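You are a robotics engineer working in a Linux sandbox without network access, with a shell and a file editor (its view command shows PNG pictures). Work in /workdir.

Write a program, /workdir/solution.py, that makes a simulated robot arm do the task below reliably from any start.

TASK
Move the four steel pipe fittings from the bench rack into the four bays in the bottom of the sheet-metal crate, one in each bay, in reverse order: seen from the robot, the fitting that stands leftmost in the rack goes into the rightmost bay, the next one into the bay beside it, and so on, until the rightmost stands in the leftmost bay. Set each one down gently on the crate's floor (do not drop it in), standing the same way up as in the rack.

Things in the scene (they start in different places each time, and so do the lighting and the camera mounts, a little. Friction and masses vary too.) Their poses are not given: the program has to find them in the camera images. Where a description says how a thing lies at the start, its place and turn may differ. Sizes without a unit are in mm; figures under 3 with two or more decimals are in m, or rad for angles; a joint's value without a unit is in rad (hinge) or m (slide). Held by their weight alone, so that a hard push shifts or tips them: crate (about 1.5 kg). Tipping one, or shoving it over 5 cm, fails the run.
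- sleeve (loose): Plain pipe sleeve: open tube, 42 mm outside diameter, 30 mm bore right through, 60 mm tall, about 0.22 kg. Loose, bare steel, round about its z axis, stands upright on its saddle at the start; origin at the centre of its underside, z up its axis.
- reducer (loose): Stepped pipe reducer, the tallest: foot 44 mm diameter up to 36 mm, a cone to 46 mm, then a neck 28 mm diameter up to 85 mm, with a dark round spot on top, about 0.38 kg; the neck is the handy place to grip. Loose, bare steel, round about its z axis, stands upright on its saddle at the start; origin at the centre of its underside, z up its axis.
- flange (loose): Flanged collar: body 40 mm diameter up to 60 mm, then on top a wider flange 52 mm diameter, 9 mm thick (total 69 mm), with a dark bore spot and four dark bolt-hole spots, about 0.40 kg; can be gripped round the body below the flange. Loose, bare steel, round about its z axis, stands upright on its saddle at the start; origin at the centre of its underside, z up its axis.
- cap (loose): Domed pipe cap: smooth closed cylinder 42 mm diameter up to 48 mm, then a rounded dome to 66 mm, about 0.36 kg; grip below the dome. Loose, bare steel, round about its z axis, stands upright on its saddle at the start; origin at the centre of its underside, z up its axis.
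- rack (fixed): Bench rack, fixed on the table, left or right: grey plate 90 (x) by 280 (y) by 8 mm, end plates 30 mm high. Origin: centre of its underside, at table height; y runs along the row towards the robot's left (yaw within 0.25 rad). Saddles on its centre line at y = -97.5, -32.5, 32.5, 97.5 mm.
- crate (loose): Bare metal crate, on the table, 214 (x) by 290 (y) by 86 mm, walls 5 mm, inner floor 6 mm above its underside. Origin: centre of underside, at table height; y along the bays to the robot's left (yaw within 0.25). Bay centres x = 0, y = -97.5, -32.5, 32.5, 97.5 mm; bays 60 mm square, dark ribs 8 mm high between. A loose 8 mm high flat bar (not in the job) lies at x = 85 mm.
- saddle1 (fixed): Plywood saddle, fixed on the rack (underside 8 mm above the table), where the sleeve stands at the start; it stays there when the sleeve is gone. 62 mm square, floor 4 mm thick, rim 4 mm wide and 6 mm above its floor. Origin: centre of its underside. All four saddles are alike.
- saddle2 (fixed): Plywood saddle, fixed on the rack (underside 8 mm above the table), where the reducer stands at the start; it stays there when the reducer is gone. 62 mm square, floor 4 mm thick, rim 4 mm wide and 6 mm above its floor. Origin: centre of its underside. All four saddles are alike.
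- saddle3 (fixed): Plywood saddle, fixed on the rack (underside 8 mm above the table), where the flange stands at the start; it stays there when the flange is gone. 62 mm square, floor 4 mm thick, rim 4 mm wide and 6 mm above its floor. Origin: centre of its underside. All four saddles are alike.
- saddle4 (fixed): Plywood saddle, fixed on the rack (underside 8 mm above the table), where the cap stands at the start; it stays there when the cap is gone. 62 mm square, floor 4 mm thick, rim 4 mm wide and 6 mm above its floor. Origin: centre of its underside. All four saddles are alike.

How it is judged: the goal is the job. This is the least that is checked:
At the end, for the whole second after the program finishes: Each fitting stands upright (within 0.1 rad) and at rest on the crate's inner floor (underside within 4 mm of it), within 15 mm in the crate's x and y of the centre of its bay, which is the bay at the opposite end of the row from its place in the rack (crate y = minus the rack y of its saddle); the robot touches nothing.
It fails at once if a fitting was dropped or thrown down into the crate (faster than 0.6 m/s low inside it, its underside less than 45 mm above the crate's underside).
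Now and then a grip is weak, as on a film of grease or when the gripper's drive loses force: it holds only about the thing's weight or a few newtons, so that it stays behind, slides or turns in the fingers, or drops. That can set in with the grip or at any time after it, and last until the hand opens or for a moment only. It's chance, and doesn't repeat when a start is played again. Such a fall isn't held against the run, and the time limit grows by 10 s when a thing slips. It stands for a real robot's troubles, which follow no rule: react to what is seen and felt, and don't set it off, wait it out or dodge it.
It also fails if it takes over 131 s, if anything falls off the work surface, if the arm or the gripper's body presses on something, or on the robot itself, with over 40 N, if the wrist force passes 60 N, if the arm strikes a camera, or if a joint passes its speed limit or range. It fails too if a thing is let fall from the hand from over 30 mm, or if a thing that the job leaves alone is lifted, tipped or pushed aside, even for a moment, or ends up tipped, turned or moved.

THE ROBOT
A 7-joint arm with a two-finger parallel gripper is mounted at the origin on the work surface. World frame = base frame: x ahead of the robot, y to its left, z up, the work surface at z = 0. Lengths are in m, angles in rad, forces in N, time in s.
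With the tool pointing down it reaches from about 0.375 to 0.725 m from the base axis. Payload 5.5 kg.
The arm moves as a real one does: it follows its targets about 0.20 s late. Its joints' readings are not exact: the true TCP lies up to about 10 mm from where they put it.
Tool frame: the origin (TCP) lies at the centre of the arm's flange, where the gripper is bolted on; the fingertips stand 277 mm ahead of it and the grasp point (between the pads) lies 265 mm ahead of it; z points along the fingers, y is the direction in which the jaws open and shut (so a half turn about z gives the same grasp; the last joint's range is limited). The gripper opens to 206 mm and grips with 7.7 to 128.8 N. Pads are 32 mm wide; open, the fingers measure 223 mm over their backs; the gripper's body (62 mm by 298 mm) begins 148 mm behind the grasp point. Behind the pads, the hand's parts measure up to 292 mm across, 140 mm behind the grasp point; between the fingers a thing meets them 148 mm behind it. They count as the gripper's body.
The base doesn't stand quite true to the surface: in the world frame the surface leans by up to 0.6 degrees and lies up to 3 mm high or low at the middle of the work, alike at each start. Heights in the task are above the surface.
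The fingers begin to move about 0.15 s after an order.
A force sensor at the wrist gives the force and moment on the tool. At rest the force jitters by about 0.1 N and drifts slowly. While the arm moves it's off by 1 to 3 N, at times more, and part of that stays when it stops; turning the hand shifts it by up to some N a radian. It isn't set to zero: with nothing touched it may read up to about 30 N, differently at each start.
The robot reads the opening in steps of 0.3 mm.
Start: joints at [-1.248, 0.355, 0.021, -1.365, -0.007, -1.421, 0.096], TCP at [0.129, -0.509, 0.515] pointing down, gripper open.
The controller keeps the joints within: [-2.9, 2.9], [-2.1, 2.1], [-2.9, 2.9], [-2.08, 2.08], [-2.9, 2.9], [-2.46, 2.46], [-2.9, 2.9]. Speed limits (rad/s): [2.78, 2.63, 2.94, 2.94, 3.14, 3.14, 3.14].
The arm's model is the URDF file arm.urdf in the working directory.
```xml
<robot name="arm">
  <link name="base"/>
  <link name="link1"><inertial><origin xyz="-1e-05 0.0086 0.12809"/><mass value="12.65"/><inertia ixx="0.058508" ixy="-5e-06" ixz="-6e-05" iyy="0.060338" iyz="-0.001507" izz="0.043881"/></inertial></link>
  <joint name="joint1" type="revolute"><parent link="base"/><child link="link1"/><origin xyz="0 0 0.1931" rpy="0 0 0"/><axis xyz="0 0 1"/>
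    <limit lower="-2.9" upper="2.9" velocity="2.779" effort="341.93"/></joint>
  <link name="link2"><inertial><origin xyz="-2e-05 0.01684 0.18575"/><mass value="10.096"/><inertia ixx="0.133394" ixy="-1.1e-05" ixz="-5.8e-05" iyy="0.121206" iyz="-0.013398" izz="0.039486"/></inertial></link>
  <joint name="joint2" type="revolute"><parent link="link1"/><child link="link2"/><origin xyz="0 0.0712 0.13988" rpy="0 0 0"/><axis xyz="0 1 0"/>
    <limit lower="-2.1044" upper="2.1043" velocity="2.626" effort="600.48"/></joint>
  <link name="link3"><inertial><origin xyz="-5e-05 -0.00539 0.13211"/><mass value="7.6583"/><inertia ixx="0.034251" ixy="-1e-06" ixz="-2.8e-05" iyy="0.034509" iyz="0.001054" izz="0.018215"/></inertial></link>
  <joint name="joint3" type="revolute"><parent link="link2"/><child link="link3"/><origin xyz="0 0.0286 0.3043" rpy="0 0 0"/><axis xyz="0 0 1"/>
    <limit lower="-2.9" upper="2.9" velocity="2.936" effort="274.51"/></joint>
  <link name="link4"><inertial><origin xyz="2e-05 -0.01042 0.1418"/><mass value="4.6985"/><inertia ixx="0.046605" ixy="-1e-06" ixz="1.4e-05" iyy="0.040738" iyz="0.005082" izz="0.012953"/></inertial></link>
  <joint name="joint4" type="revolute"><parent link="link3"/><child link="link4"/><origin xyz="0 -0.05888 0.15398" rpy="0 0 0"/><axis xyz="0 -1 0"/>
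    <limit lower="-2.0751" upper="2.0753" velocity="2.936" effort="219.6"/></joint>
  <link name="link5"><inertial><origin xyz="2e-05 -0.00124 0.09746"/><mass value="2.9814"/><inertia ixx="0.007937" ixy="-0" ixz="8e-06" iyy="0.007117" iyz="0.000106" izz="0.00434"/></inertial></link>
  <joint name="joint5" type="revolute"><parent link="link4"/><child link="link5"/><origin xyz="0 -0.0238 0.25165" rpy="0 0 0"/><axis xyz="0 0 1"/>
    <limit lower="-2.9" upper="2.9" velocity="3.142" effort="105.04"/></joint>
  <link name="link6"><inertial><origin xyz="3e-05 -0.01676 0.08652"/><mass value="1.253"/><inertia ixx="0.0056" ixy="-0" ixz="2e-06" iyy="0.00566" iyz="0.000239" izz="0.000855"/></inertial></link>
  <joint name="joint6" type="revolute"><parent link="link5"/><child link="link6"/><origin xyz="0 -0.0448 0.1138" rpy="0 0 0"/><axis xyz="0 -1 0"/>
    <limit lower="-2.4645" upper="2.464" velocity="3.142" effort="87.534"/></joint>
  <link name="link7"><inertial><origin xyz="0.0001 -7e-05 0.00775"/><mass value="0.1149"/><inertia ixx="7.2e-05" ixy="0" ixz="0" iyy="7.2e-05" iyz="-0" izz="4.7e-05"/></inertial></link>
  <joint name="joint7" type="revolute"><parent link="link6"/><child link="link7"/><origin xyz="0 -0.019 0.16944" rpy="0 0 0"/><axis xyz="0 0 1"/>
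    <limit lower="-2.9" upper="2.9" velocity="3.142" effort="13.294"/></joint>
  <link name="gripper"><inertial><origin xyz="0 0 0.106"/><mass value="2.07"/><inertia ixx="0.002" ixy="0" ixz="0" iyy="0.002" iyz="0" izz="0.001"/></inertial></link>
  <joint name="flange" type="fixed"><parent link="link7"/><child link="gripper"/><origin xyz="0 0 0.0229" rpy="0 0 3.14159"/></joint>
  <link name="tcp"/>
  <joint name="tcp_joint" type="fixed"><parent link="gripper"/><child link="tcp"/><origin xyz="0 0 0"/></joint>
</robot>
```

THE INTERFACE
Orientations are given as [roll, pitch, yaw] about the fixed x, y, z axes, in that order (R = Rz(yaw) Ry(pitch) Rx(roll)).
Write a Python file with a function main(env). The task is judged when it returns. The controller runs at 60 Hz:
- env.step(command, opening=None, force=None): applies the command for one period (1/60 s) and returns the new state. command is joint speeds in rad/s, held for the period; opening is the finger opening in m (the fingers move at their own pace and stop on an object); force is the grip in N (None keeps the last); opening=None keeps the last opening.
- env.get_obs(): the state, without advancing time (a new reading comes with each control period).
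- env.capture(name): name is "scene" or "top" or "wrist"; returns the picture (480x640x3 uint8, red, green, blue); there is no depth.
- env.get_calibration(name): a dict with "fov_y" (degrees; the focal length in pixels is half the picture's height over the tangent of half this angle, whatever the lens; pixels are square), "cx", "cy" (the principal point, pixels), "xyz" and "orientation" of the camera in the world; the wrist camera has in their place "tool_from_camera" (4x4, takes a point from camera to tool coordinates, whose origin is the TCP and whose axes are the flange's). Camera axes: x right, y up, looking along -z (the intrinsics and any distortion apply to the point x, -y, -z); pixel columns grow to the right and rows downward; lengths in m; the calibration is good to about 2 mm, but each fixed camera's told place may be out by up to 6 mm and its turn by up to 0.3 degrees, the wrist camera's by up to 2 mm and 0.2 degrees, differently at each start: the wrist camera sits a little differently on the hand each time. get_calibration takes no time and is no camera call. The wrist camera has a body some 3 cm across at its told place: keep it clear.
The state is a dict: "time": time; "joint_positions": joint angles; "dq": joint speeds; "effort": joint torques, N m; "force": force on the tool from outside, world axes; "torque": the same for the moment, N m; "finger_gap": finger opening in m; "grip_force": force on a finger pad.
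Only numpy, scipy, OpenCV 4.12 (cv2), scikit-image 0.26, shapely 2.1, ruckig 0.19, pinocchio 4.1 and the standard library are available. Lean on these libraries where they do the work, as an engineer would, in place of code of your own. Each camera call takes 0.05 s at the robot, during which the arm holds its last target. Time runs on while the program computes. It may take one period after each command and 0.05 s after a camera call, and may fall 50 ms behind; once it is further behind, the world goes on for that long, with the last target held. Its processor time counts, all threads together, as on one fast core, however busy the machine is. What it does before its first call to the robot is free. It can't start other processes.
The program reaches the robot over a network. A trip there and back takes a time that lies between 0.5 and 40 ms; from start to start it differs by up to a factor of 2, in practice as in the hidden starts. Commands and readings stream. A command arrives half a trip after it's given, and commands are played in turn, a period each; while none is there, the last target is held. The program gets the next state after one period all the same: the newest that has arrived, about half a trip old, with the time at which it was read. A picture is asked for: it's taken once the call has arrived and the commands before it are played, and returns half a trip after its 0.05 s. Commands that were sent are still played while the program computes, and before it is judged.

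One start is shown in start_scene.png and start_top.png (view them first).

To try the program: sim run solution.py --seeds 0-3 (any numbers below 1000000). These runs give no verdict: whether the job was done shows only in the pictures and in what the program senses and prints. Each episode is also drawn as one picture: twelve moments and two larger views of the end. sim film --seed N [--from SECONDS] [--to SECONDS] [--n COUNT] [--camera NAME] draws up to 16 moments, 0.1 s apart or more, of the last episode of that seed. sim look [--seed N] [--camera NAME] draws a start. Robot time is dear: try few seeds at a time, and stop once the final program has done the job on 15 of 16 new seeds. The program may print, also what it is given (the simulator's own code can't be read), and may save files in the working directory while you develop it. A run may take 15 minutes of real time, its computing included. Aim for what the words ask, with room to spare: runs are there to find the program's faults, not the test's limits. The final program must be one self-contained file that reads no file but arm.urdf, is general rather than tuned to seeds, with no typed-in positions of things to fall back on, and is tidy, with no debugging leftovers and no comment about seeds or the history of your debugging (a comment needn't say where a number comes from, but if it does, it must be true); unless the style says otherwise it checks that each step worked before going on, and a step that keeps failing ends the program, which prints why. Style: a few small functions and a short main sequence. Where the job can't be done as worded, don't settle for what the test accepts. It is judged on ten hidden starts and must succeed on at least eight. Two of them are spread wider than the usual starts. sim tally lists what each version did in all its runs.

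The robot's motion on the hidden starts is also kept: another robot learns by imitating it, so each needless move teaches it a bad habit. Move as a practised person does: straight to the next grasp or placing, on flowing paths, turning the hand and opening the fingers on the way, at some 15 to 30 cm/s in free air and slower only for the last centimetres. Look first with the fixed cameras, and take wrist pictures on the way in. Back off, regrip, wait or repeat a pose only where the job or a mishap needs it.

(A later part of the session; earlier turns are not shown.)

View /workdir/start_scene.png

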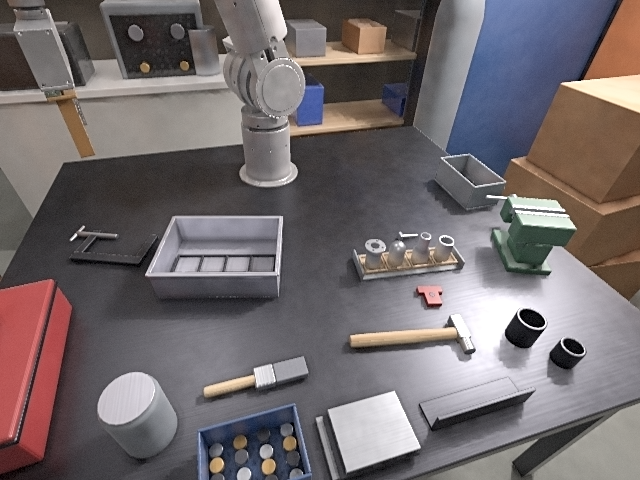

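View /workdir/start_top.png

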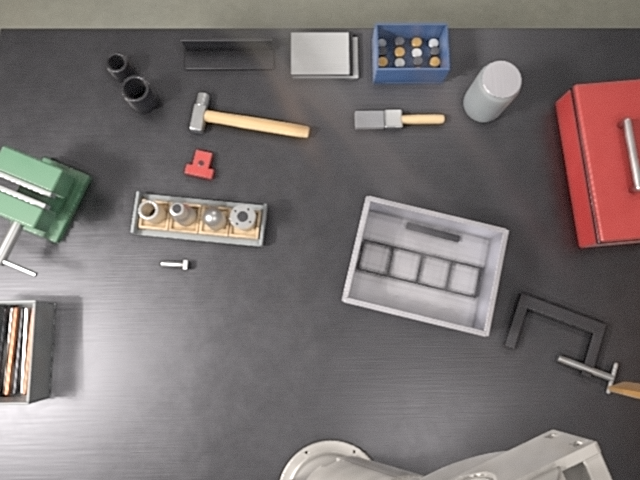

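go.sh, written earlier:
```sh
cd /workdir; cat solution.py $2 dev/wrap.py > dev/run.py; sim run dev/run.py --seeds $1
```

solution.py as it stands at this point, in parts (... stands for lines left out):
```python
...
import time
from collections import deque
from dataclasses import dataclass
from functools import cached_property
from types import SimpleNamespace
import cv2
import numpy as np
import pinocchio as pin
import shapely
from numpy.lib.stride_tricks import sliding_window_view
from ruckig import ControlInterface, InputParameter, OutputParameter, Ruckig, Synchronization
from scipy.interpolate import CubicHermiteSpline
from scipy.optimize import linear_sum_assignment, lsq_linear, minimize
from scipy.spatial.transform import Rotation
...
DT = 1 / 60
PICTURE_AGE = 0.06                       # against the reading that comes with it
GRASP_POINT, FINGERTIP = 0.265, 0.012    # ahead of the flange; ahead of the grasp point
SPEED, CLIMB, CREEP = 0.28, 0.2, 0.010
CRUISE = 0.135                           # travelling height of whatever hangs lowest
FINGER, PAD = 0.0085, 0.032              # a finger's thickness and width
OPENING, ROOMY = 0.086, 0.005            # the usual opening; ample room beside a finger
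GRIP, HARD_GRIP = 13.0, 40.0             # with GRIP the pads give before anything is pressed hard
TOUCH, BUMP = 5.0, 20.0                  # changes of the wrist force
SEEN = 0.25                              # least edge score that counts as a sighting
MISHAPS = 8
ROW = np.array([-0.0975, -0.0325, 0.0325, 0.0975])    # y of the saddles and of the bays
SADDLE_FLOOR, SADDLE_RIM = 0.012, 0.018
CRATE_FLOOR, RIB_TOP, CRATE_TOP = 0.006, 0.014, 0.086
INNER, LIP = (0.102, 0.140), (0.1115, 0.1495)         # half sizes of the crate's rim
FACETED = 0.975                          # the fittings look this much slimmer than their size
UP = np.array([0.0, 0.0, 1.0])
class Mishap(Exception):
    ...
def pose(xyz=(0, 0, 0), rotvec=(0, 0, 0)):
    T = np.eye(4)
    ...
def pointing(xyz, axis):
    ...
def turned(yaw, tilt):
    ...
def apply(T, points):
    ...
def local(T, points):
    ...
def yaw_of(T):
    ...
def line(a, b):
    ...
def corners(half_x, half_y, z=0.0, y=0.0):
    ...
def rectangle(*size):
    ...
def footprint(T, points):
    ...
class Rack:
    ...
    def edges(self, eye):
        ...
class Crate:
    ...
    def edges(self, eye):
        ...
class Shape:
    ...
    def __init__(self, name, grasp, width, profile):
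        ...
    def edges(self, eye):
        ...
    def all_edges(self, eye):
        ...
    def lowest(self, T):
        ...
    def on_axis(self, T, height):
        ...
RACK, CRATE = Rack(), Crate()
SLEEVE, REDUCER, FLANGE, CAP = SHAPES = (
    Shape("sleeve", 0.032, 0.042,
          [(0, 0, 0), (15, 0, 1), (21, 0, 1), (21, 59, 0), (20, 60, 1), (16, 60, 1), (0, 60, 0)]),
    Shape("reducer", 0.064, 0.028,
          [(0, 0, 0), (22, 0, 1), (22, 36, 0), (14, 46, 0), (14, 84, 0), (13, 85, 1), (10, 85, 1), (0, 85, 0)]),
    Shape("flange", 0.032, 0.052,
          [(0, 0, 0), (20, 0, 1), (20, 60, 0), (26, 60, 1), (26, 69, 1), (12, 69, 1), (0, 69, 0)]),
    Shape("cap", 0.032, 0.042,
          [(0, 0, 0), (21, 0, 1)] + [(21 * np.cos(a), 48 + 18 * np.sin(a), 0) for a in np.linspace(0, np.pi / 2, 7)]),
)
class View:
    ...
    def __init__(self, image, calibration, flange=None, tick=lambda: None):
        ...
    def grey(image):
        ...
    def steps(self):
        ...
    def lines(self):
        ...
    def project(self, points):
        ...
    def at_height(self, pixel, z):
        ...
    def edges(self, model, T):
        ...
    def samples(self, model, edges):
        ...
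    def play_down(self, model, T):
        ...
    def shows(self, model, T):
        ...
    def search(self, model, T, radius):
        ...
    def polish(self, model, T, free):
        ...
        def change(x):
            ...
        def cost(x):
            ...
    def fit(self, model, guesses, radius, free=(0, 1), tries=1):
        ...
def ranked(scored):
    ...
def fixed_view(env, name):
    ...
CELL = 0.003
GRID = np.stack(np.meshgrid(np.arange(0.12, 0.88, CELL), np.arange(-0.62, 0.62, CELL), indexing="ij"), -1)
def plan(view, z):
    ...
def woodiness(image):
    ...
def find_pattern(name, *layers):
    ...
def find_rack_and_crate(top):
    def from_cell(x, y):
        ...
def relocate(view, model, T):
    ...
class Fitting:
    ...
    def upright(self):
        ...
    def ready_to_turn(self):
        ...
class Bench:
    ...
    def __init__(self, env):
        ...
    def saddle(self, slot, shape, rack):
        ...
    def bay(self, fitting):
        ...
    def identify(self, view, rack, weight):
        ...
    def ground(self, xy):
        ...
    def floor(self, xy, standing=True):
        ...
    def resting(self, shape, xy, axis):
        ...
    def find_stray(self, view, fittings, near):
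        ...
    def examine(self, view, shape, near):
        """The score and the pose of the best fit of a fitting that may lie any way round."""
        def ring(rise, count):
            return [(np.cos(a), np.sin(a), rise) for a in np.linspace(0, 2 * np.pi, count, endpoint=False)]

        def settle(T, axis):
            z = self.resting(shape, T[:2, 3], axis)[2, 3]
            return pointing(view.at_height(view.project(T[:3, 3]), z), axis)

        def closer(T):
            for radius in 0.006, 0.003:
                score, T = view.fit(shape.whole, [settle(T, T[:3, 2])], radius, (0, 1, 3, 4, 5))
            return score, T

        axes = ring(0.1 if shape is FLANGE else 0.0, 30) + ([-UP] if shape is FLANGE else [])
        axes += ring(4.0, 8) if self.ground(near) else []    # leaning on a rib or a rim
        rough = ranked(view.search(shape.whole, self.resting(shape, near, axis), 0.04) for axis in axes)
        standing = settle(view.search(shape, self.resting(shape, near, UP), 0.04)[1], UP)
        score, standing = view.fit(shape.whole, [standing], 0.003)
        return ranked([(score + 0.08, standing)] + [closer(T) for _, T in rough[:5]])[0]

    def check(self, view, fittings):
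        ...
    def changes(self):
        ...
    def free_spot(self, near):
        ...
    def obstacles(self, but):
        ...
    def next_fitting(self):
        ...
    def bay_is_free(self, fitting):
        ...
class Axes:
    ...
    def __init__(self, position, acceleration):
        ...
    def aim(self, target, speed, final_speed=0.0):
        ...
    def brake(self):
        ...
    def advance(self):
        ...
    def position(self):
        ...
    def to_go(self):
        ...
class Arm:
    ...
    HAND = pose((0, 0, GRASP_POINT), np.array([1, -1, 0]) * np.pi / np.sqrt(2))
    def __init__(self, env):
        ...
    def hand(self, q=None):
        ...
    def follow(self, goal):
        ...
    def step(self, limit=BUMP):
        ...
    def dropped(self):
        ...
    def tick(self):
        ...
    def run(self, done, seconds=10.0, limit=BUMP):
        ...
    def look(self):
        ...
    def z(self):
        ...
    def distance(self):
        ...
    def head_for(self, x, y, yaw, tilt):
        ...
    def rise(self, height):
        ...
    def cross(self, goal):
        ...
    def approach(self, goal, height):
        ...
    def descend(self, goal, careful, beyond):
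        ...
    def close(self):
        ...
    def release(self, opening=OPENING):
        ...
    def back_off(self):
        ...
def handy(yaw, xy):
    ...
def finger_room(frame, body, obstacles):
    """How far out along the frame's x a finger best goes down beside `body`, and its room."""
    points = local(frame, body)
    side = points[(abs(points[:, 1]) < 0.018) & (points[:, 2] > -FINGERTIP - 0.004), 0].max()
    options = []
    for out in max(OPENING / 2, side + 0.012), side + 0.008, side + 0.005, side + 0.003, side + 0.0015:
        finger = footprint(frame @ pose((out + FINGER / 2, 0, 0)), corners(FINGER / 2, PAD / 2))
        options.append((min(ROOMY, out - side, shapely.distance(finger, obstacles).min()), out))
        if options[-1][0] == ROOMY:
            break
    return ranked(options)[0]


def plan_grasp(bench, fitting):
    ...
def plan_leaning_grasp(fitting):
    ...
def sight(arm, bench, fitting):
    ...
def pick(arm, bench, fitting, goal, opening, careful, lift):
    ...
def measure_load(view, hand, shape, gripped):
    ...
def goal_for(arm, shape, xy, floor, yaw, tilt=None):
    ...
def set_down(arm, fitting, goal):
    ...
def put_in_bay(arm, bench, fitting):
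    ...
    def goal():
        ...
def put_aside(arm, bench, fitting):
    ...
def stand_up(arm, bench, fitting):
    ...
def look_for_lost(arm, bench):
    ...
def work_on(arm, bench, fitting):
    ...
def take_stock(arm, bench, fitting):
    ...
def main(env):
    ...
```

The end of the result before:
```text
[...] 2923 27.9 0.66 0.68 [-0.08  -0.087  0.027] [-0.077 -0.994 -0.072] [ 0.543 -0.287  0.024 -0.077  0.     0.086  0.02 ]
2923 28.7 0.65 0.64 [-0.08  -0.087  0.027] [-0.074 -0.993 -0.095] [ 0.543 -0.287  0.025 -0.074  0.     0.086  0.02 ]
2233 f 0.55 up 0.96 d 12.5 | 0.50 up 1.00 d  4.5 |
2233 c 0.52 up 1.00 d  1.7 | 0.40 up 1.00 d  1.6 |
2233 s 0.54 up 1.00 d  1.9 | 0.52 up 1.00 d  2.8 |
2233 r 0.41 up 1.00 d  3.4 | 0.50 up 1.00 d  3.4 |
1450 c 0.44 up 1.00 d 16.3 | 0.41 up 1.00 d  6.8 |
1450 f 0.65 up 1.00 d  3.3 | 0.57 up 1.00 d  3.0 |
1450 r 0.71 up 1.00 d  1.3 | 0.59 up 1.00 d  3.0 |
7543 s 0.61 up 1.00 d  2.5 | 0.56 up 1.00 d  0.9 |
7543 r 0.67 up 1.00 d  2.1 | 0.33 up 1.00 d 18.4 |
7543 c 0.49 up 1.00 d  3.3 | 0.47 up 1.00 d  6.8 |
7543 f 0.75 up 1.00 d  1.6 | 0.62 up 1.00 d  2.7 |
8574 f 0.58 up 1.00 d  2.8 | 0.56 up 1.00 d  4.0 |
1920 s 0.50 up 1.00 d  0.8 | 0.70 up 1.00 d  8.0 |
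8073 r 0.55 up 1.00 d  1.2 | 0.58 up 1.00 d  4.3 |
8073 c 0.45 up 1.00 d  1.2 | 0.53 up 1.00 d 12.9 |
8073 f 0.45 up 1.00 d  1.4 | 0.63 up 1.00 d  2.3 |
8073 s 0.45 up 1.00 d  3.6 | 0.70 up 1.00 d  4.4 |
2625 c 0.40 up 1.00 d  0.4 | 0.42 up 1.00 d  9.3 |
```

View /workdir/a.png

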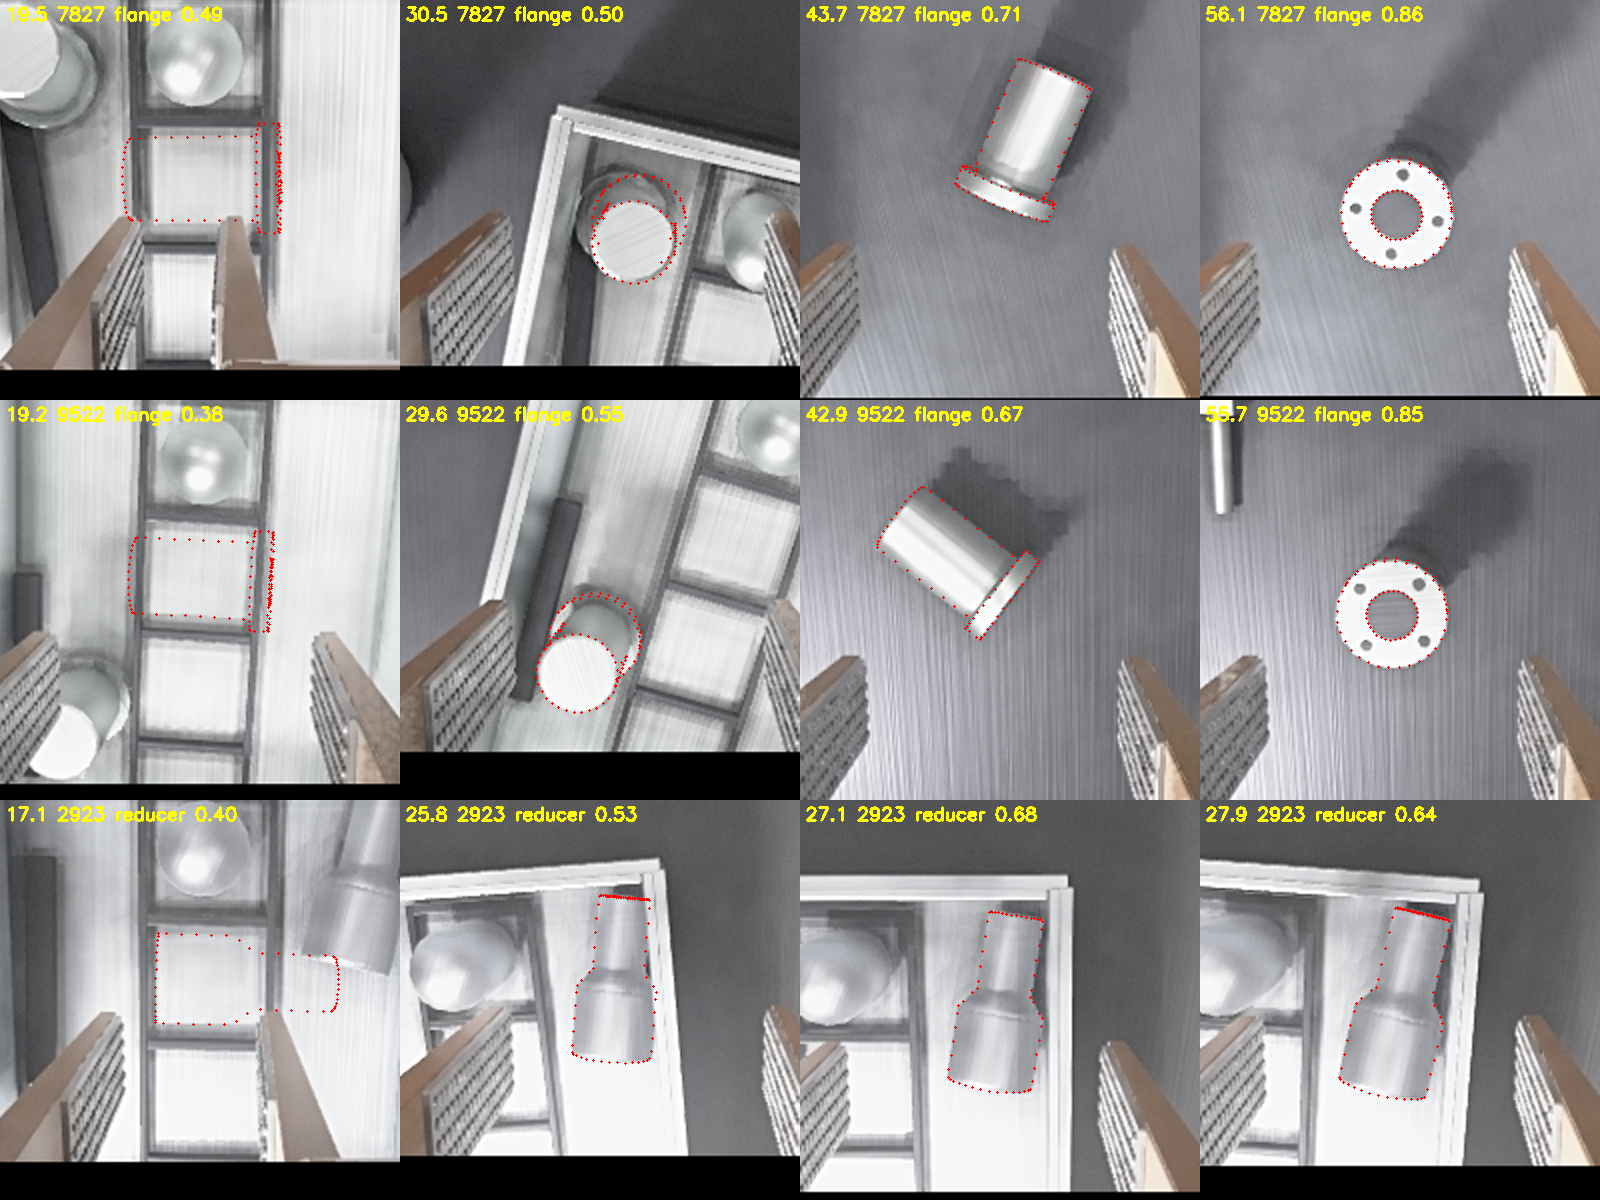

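```bash
cd /workdir; python3 - <<'E'
s=open('solution.py').read()
def rep(a,b):
    global s
    assert s.count(a)==1,(s.count(a),a)
    s=s.replace(a,b)
rep('''        finger = footprint(frame @ pose((out + FINGER / 2, 0, 0)), corners(FINGER / 2, PAD / 2))
        options.append((min(ROOMY, out - side, shapely.distance(finger, obstacles).min()), out))
''','''        swept = footprint(frame, [(x, y, 0) for x in (side, out + FINGER) for y in (-PAD / 2, PAD / 2)])
        options.append((min(ROOMY, out - side, shapely.distance(swept, obstacles).min()), out))
''')
rep('''        return ranked([(score + 0.08, standing)] + [closer(T) for _, T in rough[:5]])[0]
''','''        fits = [(score + 0.08, standing)] + [closer(T) for _, T in rough[:5]]
        return ranked((score - 1.5 * np.linalg.norm(T[:2, 3] - near), T) for score, T in fits)[0]
''')
open('solution.py','w').write(s)
E
python3 dev/t24.py | head -12; (cat dev/fault.py; echo "WHICH=3; MODE='near'; RANGE=(0.02,0.11)") > dev/f.py; bash dev/go.sh 15-16 dev/f.py;  (cat dev/fault.py; echo "WHICH=1; MODE='time'; RANGE=(0.9,1.7)") > dev/f.py; bash dev/go.sh 17-18 dev/f.py
```

```text
7827 20.3 0.48 0.47 [-0.003 -0.041  0.037] [-0.98   0.179  0.092] [ 0.602 -0.295  0.038 -0.18   0.     0.096  0.02 ]
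7827 31.2 0.51 0.46 [ 0.065 -0.091  0.042] [ 0.028  0.076 -0.997] [ 0.662 -0.353  0.04   1.023  0.     0.073  0.02 ]
7827 44.4 0.71 0.65 [-0.289 -0.065  0.025] [0.584 0.802 0.126] [ 0.314 -0.265  0.026 -0.63   0.     0.086  0.02 ]
7827 56.8 0.86 0.86 [-0.289 -0.069  0.035] [0. 0. 1.] [ 0.317 -0.264  0.03  -0.177  0.     0.086  0.   ]
9522 20.0 0.5 0.36 [-0.002 -0.033  0.037] [-0.962  0.25   0.113] [ 0.454 -0.255  0.038  1.317  0.     0.07   0.02 ]
9522 30.3 0.61 0.51 [0.061 0.04  0.041] [-0.021  0.019 -1.   ] [ 0.517 -0.206  0.04  -0.135  0.     0.068  0.02 ]
9522 43.7 0.67 0.62 [-0.312  0.464  0.023] [-0.772  0.628  0.099] [0.282 0.295 0.025 0.888 0.    0.086 0.02 ]
9522 56.3 0.85 0.84 [-0.308  0.462  0.034] [0. 0. 1.] [ 0.28   0.296  0.03  -0.135  0.     0.086  0.   ]
2923 17.9 0.36 0.37 [-0.02  -0.039  0.035] [-0.996 -0.066 -0.061] [ 0.597 -0.247  0.034  0.066  0.     0.11   0.02 ]
2923 26.5 0.59 0.51 [-0.08  -0.087  0.027] [-0.074 -0.993 -0.089] there is no room for the fingers round it
2923 27.9 0.66 0.67 [-0.08  -0.087  0.027] [-0.077 -0.994 -0.072] there is no room for the fingers round it
2923 28.7 0.65 0.64 [-0.08  -0.087  0.027] [-0.074 -0.993 -0.095] there is no room for the fingers round it
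seed 15: stopped at 47.27 s: the force at the wrist passed 60 N (47.27 s, 0.17 s of it while the program computed)
  peaks (forces smoothed over 0.04 s; joint_speed as a share of its limit): {'wrist_N': 74.53, 'joint_speed': 0.34}
  printed:
    rec 2293
      7.1 measure_load: flange slide 0.0 [-0.8  0.8] from [0.5 0.7]
      8.8 descend: 0.9 xyerr [0.5 0.4]
      9.6 check: flange 0.68 [2.4 1.8]
      16.1 measure_load: sleeve slide 0.0 [ 1.9 -3.2] from [-0.1 -3.1]
      18.1 descend: -1.9 xyerr [0.5 0.4]
      18.9 check: sleeve 0.68 [ 3.3 -0.5]
    INJECT at 23.75 0.059
    Trouble with the cap at 24.3 s: it slipped out of the fingers.
      28.6 changes: [[455.4 253.1]
     [432.  368.5]
     [428.8 299.4]]
      32.1 check: sleeve 0.17 [-7.2 -1.8]
      32.9 examine: cap 0.32 [453.9 239.6  33.8] axis [-0.53  0.85  0.07] near [455.4 253.1]
      33.8 check: sleeve 0.60 [-8.1 -2. ]
      34.6 examine: cap 0.45 [473.  324.1  40.5] axis [-0.06 -0.28  0.96] near [432.  368.5]
      34.6 plan_grasp: [0.473 0.324 0.04  0.557 0.   ] 0.086
      44.1 descend: None xyerr [0.4 0.2]
      46.4 measure_load: cap slide 0.0 [1.7 0.9] from [-0.2  0.6]
      47.0 descend: 46.5 xyerr [ 0.6 -0.1]
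    The cap touched down too high; looking again.
seed 16: ran (69.45 s, 0.33 s of it while the program computed)
  peaks (forces smoothed over 0.04 s; joint_speed as a share of its limit): {'wrist_N': 24.41, 'joint_speed': 0.58}
  printed:
    rec 8658
      8.5 measure_load: sleeve slide 0.0 [ 1.4 -3.1] from [ 0.1 -3.1]
      10.3 descend: 0.8 xyerr [ 0.6 -0.3]
      11.1 check: sleeve 0.59 [1.1 0.2]
      17.1 measure_load: reducer slide 0.0 [  0.2 -22.5] from [  0.2 -22.5]
      18.8 descend: 0.7 xyerr [ 0.7 -0.3]
      19.4 check: reducer 0.64 [ 2.1 -0.1]
    INJECT at 23.85 0.084
    Trouble with the cap at 24.4 s: it slipped out of the fingers.
      27.4 changes: [[ 429.5  -45.3]
     [ 422.5 -265.9]
     [ 406.7 -214.3]]
      29.9 check: reducer 0.72 [-0.1 -1.1]
      30.8 examine: cap 0.35 [426.3 -27.5  33.1] axis [ 0.83 -0.55  0.04] near [429.5 -45.3]
      30.8 plan_grasp: [ 0.423 -0.035  0.037  0.838  0.   ] 0.070
      35.0 descend: None xyerr [ 0.4 -0. ]
      35.9 free_spot: [285.6 294.1]
      39.3 descend: 8.2 xyerr [0.7 0.5]
      42.0 examine: cap 0.66 [283.9 297.2  19.4] axis [ 0.72 -0.7   0.  ] near [286.4 294.7]
      46.1 descend: None xyerr [0.5 0. ]
      51.0 descend: 4.0 xyerr [0.1 0.6]
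      54.0 examine: cap 0.48 [285.  296.5  31. ] axis [0. 0. 1.] near [284.  297.7]
      54.0 plan_grasp: [ 0.285  0.296  0.03  -0.091  0.   ] 0.086
      58.0 measure_load: cap slide 0.0 [-1.4 -0.2] from [-1.4 -0.2]
      59.9 descend: -0.7 xyerr [ 0.7 -0.1]
      60.8 check: cap 0.52 [ 1.3 -0. ]
      65.0 measure_load: flange slide 0.0 [-0.8  1. ] from [-0.2  1. ]
      66.8 descend: -0.5 xyerr [0.7 0. ]
      67.6 check: flange 0.60 [ 0.9 -0.8]
    All four stand in their bays.
seed 15 drawn, picture: /workdir/pics/film_25_15.png
seed 16 drawn, picture: /workdir/pics/film_25_16.png
2 run
seed 17: ran (9.5 s, 0.09 s of it while the program computed)
  peaks (forces smoothed over 0.04 s; joint_speed as a share of its limit): {'wrist_N': 5.72, 'joint_speed': 0.25}
  printed:
    rec 2006
    INJECT at 4.03 0.928
    Trouble with the sleeve at 4.6 s: it slipped out of the fingers.
      7.3 changes: []
    Trouble with the sleeve at 7.3 s: it is nowhere to be seen within reach.
      7.3 changes: []
    Trouble with the sleeve at 7.3 s: it is nowhere to be seen within reach.
      7.3 changes: []
    Trouble with the sleeve at 7.3 s: it is nowhere to be seen within reach.
      7.3 changes: []
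    Trouble with the sleeve at 7.3 s: it is nowhere to be seen within reach.
      7.3 changes: []
    Trouble with the sleeve at 7.3 s: it is nowhere to be seen within reach.
      7.3 changes: []
    Trouble with the sleeve at 7.3 s: it is nowhere to be seen within reach.
      7.3 changes: []
    Trouble with the sleeve at 7.3 s: it is nowhere to be seen within reach.
    Giving up: too much trouble with the sleeve.
seed 18: ran (72.03 s, 0.12 s of it while the program computed)
  peaks (forces smoothed over 0.04 s; joint_speed as a share of its limit): {'wrist_N': 8.67, 'joint_speed': 0.32}
  printed:
    rec 2265
    INJECT at 6.33 1.121
    Trouble with the flange at 6.9 s: it slipped out of the fingers.
      10.6 changes: [[556.3 384.3]
     [484.1 275.5]
     [504.4 344.1]]
      14.7 check: cap 0.60 [-1.8  0.8]
      15.5 examine: flange 0.35 [550.7 359.3  38.2] axis [0.24 0.93 0.29] near [556.3 384.3]
      16.4 check: cap 0.47 [-0.7  1.4]
      17.2 examine: flange 0.34 [515.  259.8  35.7] axis [-0.97  0.22  0.05] near [484.1 275.5]
      18.0 check: cap 0.47 [-1.5 -0.2]
      18.9 examine: flange 0.28 [522.7 303.7  37.4] axis [-1.    0.06  0.02] near [504.4 344.1]
    Trouble with the flange at 18.9 s: it is nowhere to be seen within reach.
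      23.3 changes: [[556.3 384.3]
     [484.1 275.5]
     [504.4 344.1]]
      27.4 check: cap 0.60 [-1.9  1.2]
      28.3 examine: flange 0.34 [564.9 355.2  37.4] axis [0.28 0.93 0.25] near [556.3 384.3]
      29.2 check: cap 0.48 [-1.6 -0.4]
      29.9 examine: flange 0.37 [514.6 261.4  36.3] axis [-0.97  0.23  0.06] near [484.1 275.5]
      29.9 plan_grasp: [ 0.513  0.253  0.04  -0.228  0.   ] 0.095
      33.5 descend: None xyerr [0.4 0.2]
    Trouble with the flange at 34.6 s: the fingers closed on nothing.
      39.3 changes: [[556.3 384.3]
     [483.9 282. ]
     [504.4 344.1]]
      43.4 check: cap 0.62 [-6.1  5.9]
      44.2 examine: flange 0.34 [564.7 355.   38.2] axis [0.28 0.92 0.26] near [556.3 384.3]
      45.1 check: cap 0.46 [-5.2  5.6]
      45.9 examine: flange 0.39 [514.9 262.   36.5] axis [-0.97  0.23  0.05] near [483.9 282. ]
      45.9 plan_grasp: [ 0.513  0.253  0.041 -0.23   0.   ] 0.094
      49.4 descend: None xyerr [0.4 0.2]
    Trouble with the flange at 50.6 s: the fingers closed on nothing.
      55.2 changes: [[556.3 384.3]
     [484.1 273.4]
     [504.4 344.1]]
      59.3 check: cap 0.51 [1.8 4.2]
      60.1 examine: flange 0.30 [564.3 353.6  37.1] axis [0.28 0.94 0.19] near [556.3 384.3]
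      61.0 check: cap 0.36 [5.8 8. ]
      61.8 examine: flange 0.36 [527.1 255.4  37.5] axis [-0.97  0.24  0.  ] near [484.1 273.4]
      61.8 plan_grasp: [ 0.527  0.255  0.041 -0.246  0.   ] 0.093
      65.5 descend: None xyerr [0.4 0.2]
      66.2 descend: 0.1 xyerr [ 0.8 -0.9]
    Trouble with the flange at 66.5 s: the grip was weak.
      68.0 examine: flange 0.44 [516.9 217.   41.2] axis [ 0.02  0.   -1.  ] near [527.1 255.4]
    Trouble with the flange at 68.0 s: there is no room for the fingers round it.
      69.3 examine: flange 0.48 [516.  218.   41.8] axis [-0.    0.04 -1.  ] near [516.9 217. ]
    Trouble with the flange at 69.3 s: there is no room for the fingers round it.
      70.2 examine: flange 0.43 [515.  218.6  42.5] axis [-0.02  0.06 -1.  ] near [516. 218.]
    Trouble with the flange at 70.2 s: there is no room for the fingers round it.
    Giving up: too much trouble with the flange.
seed 17 drawn, picture: /workdir/pics/film_27_17.png
seed 18 drawn, picture: /workdir/pics/film_27_18.png
2 run
```

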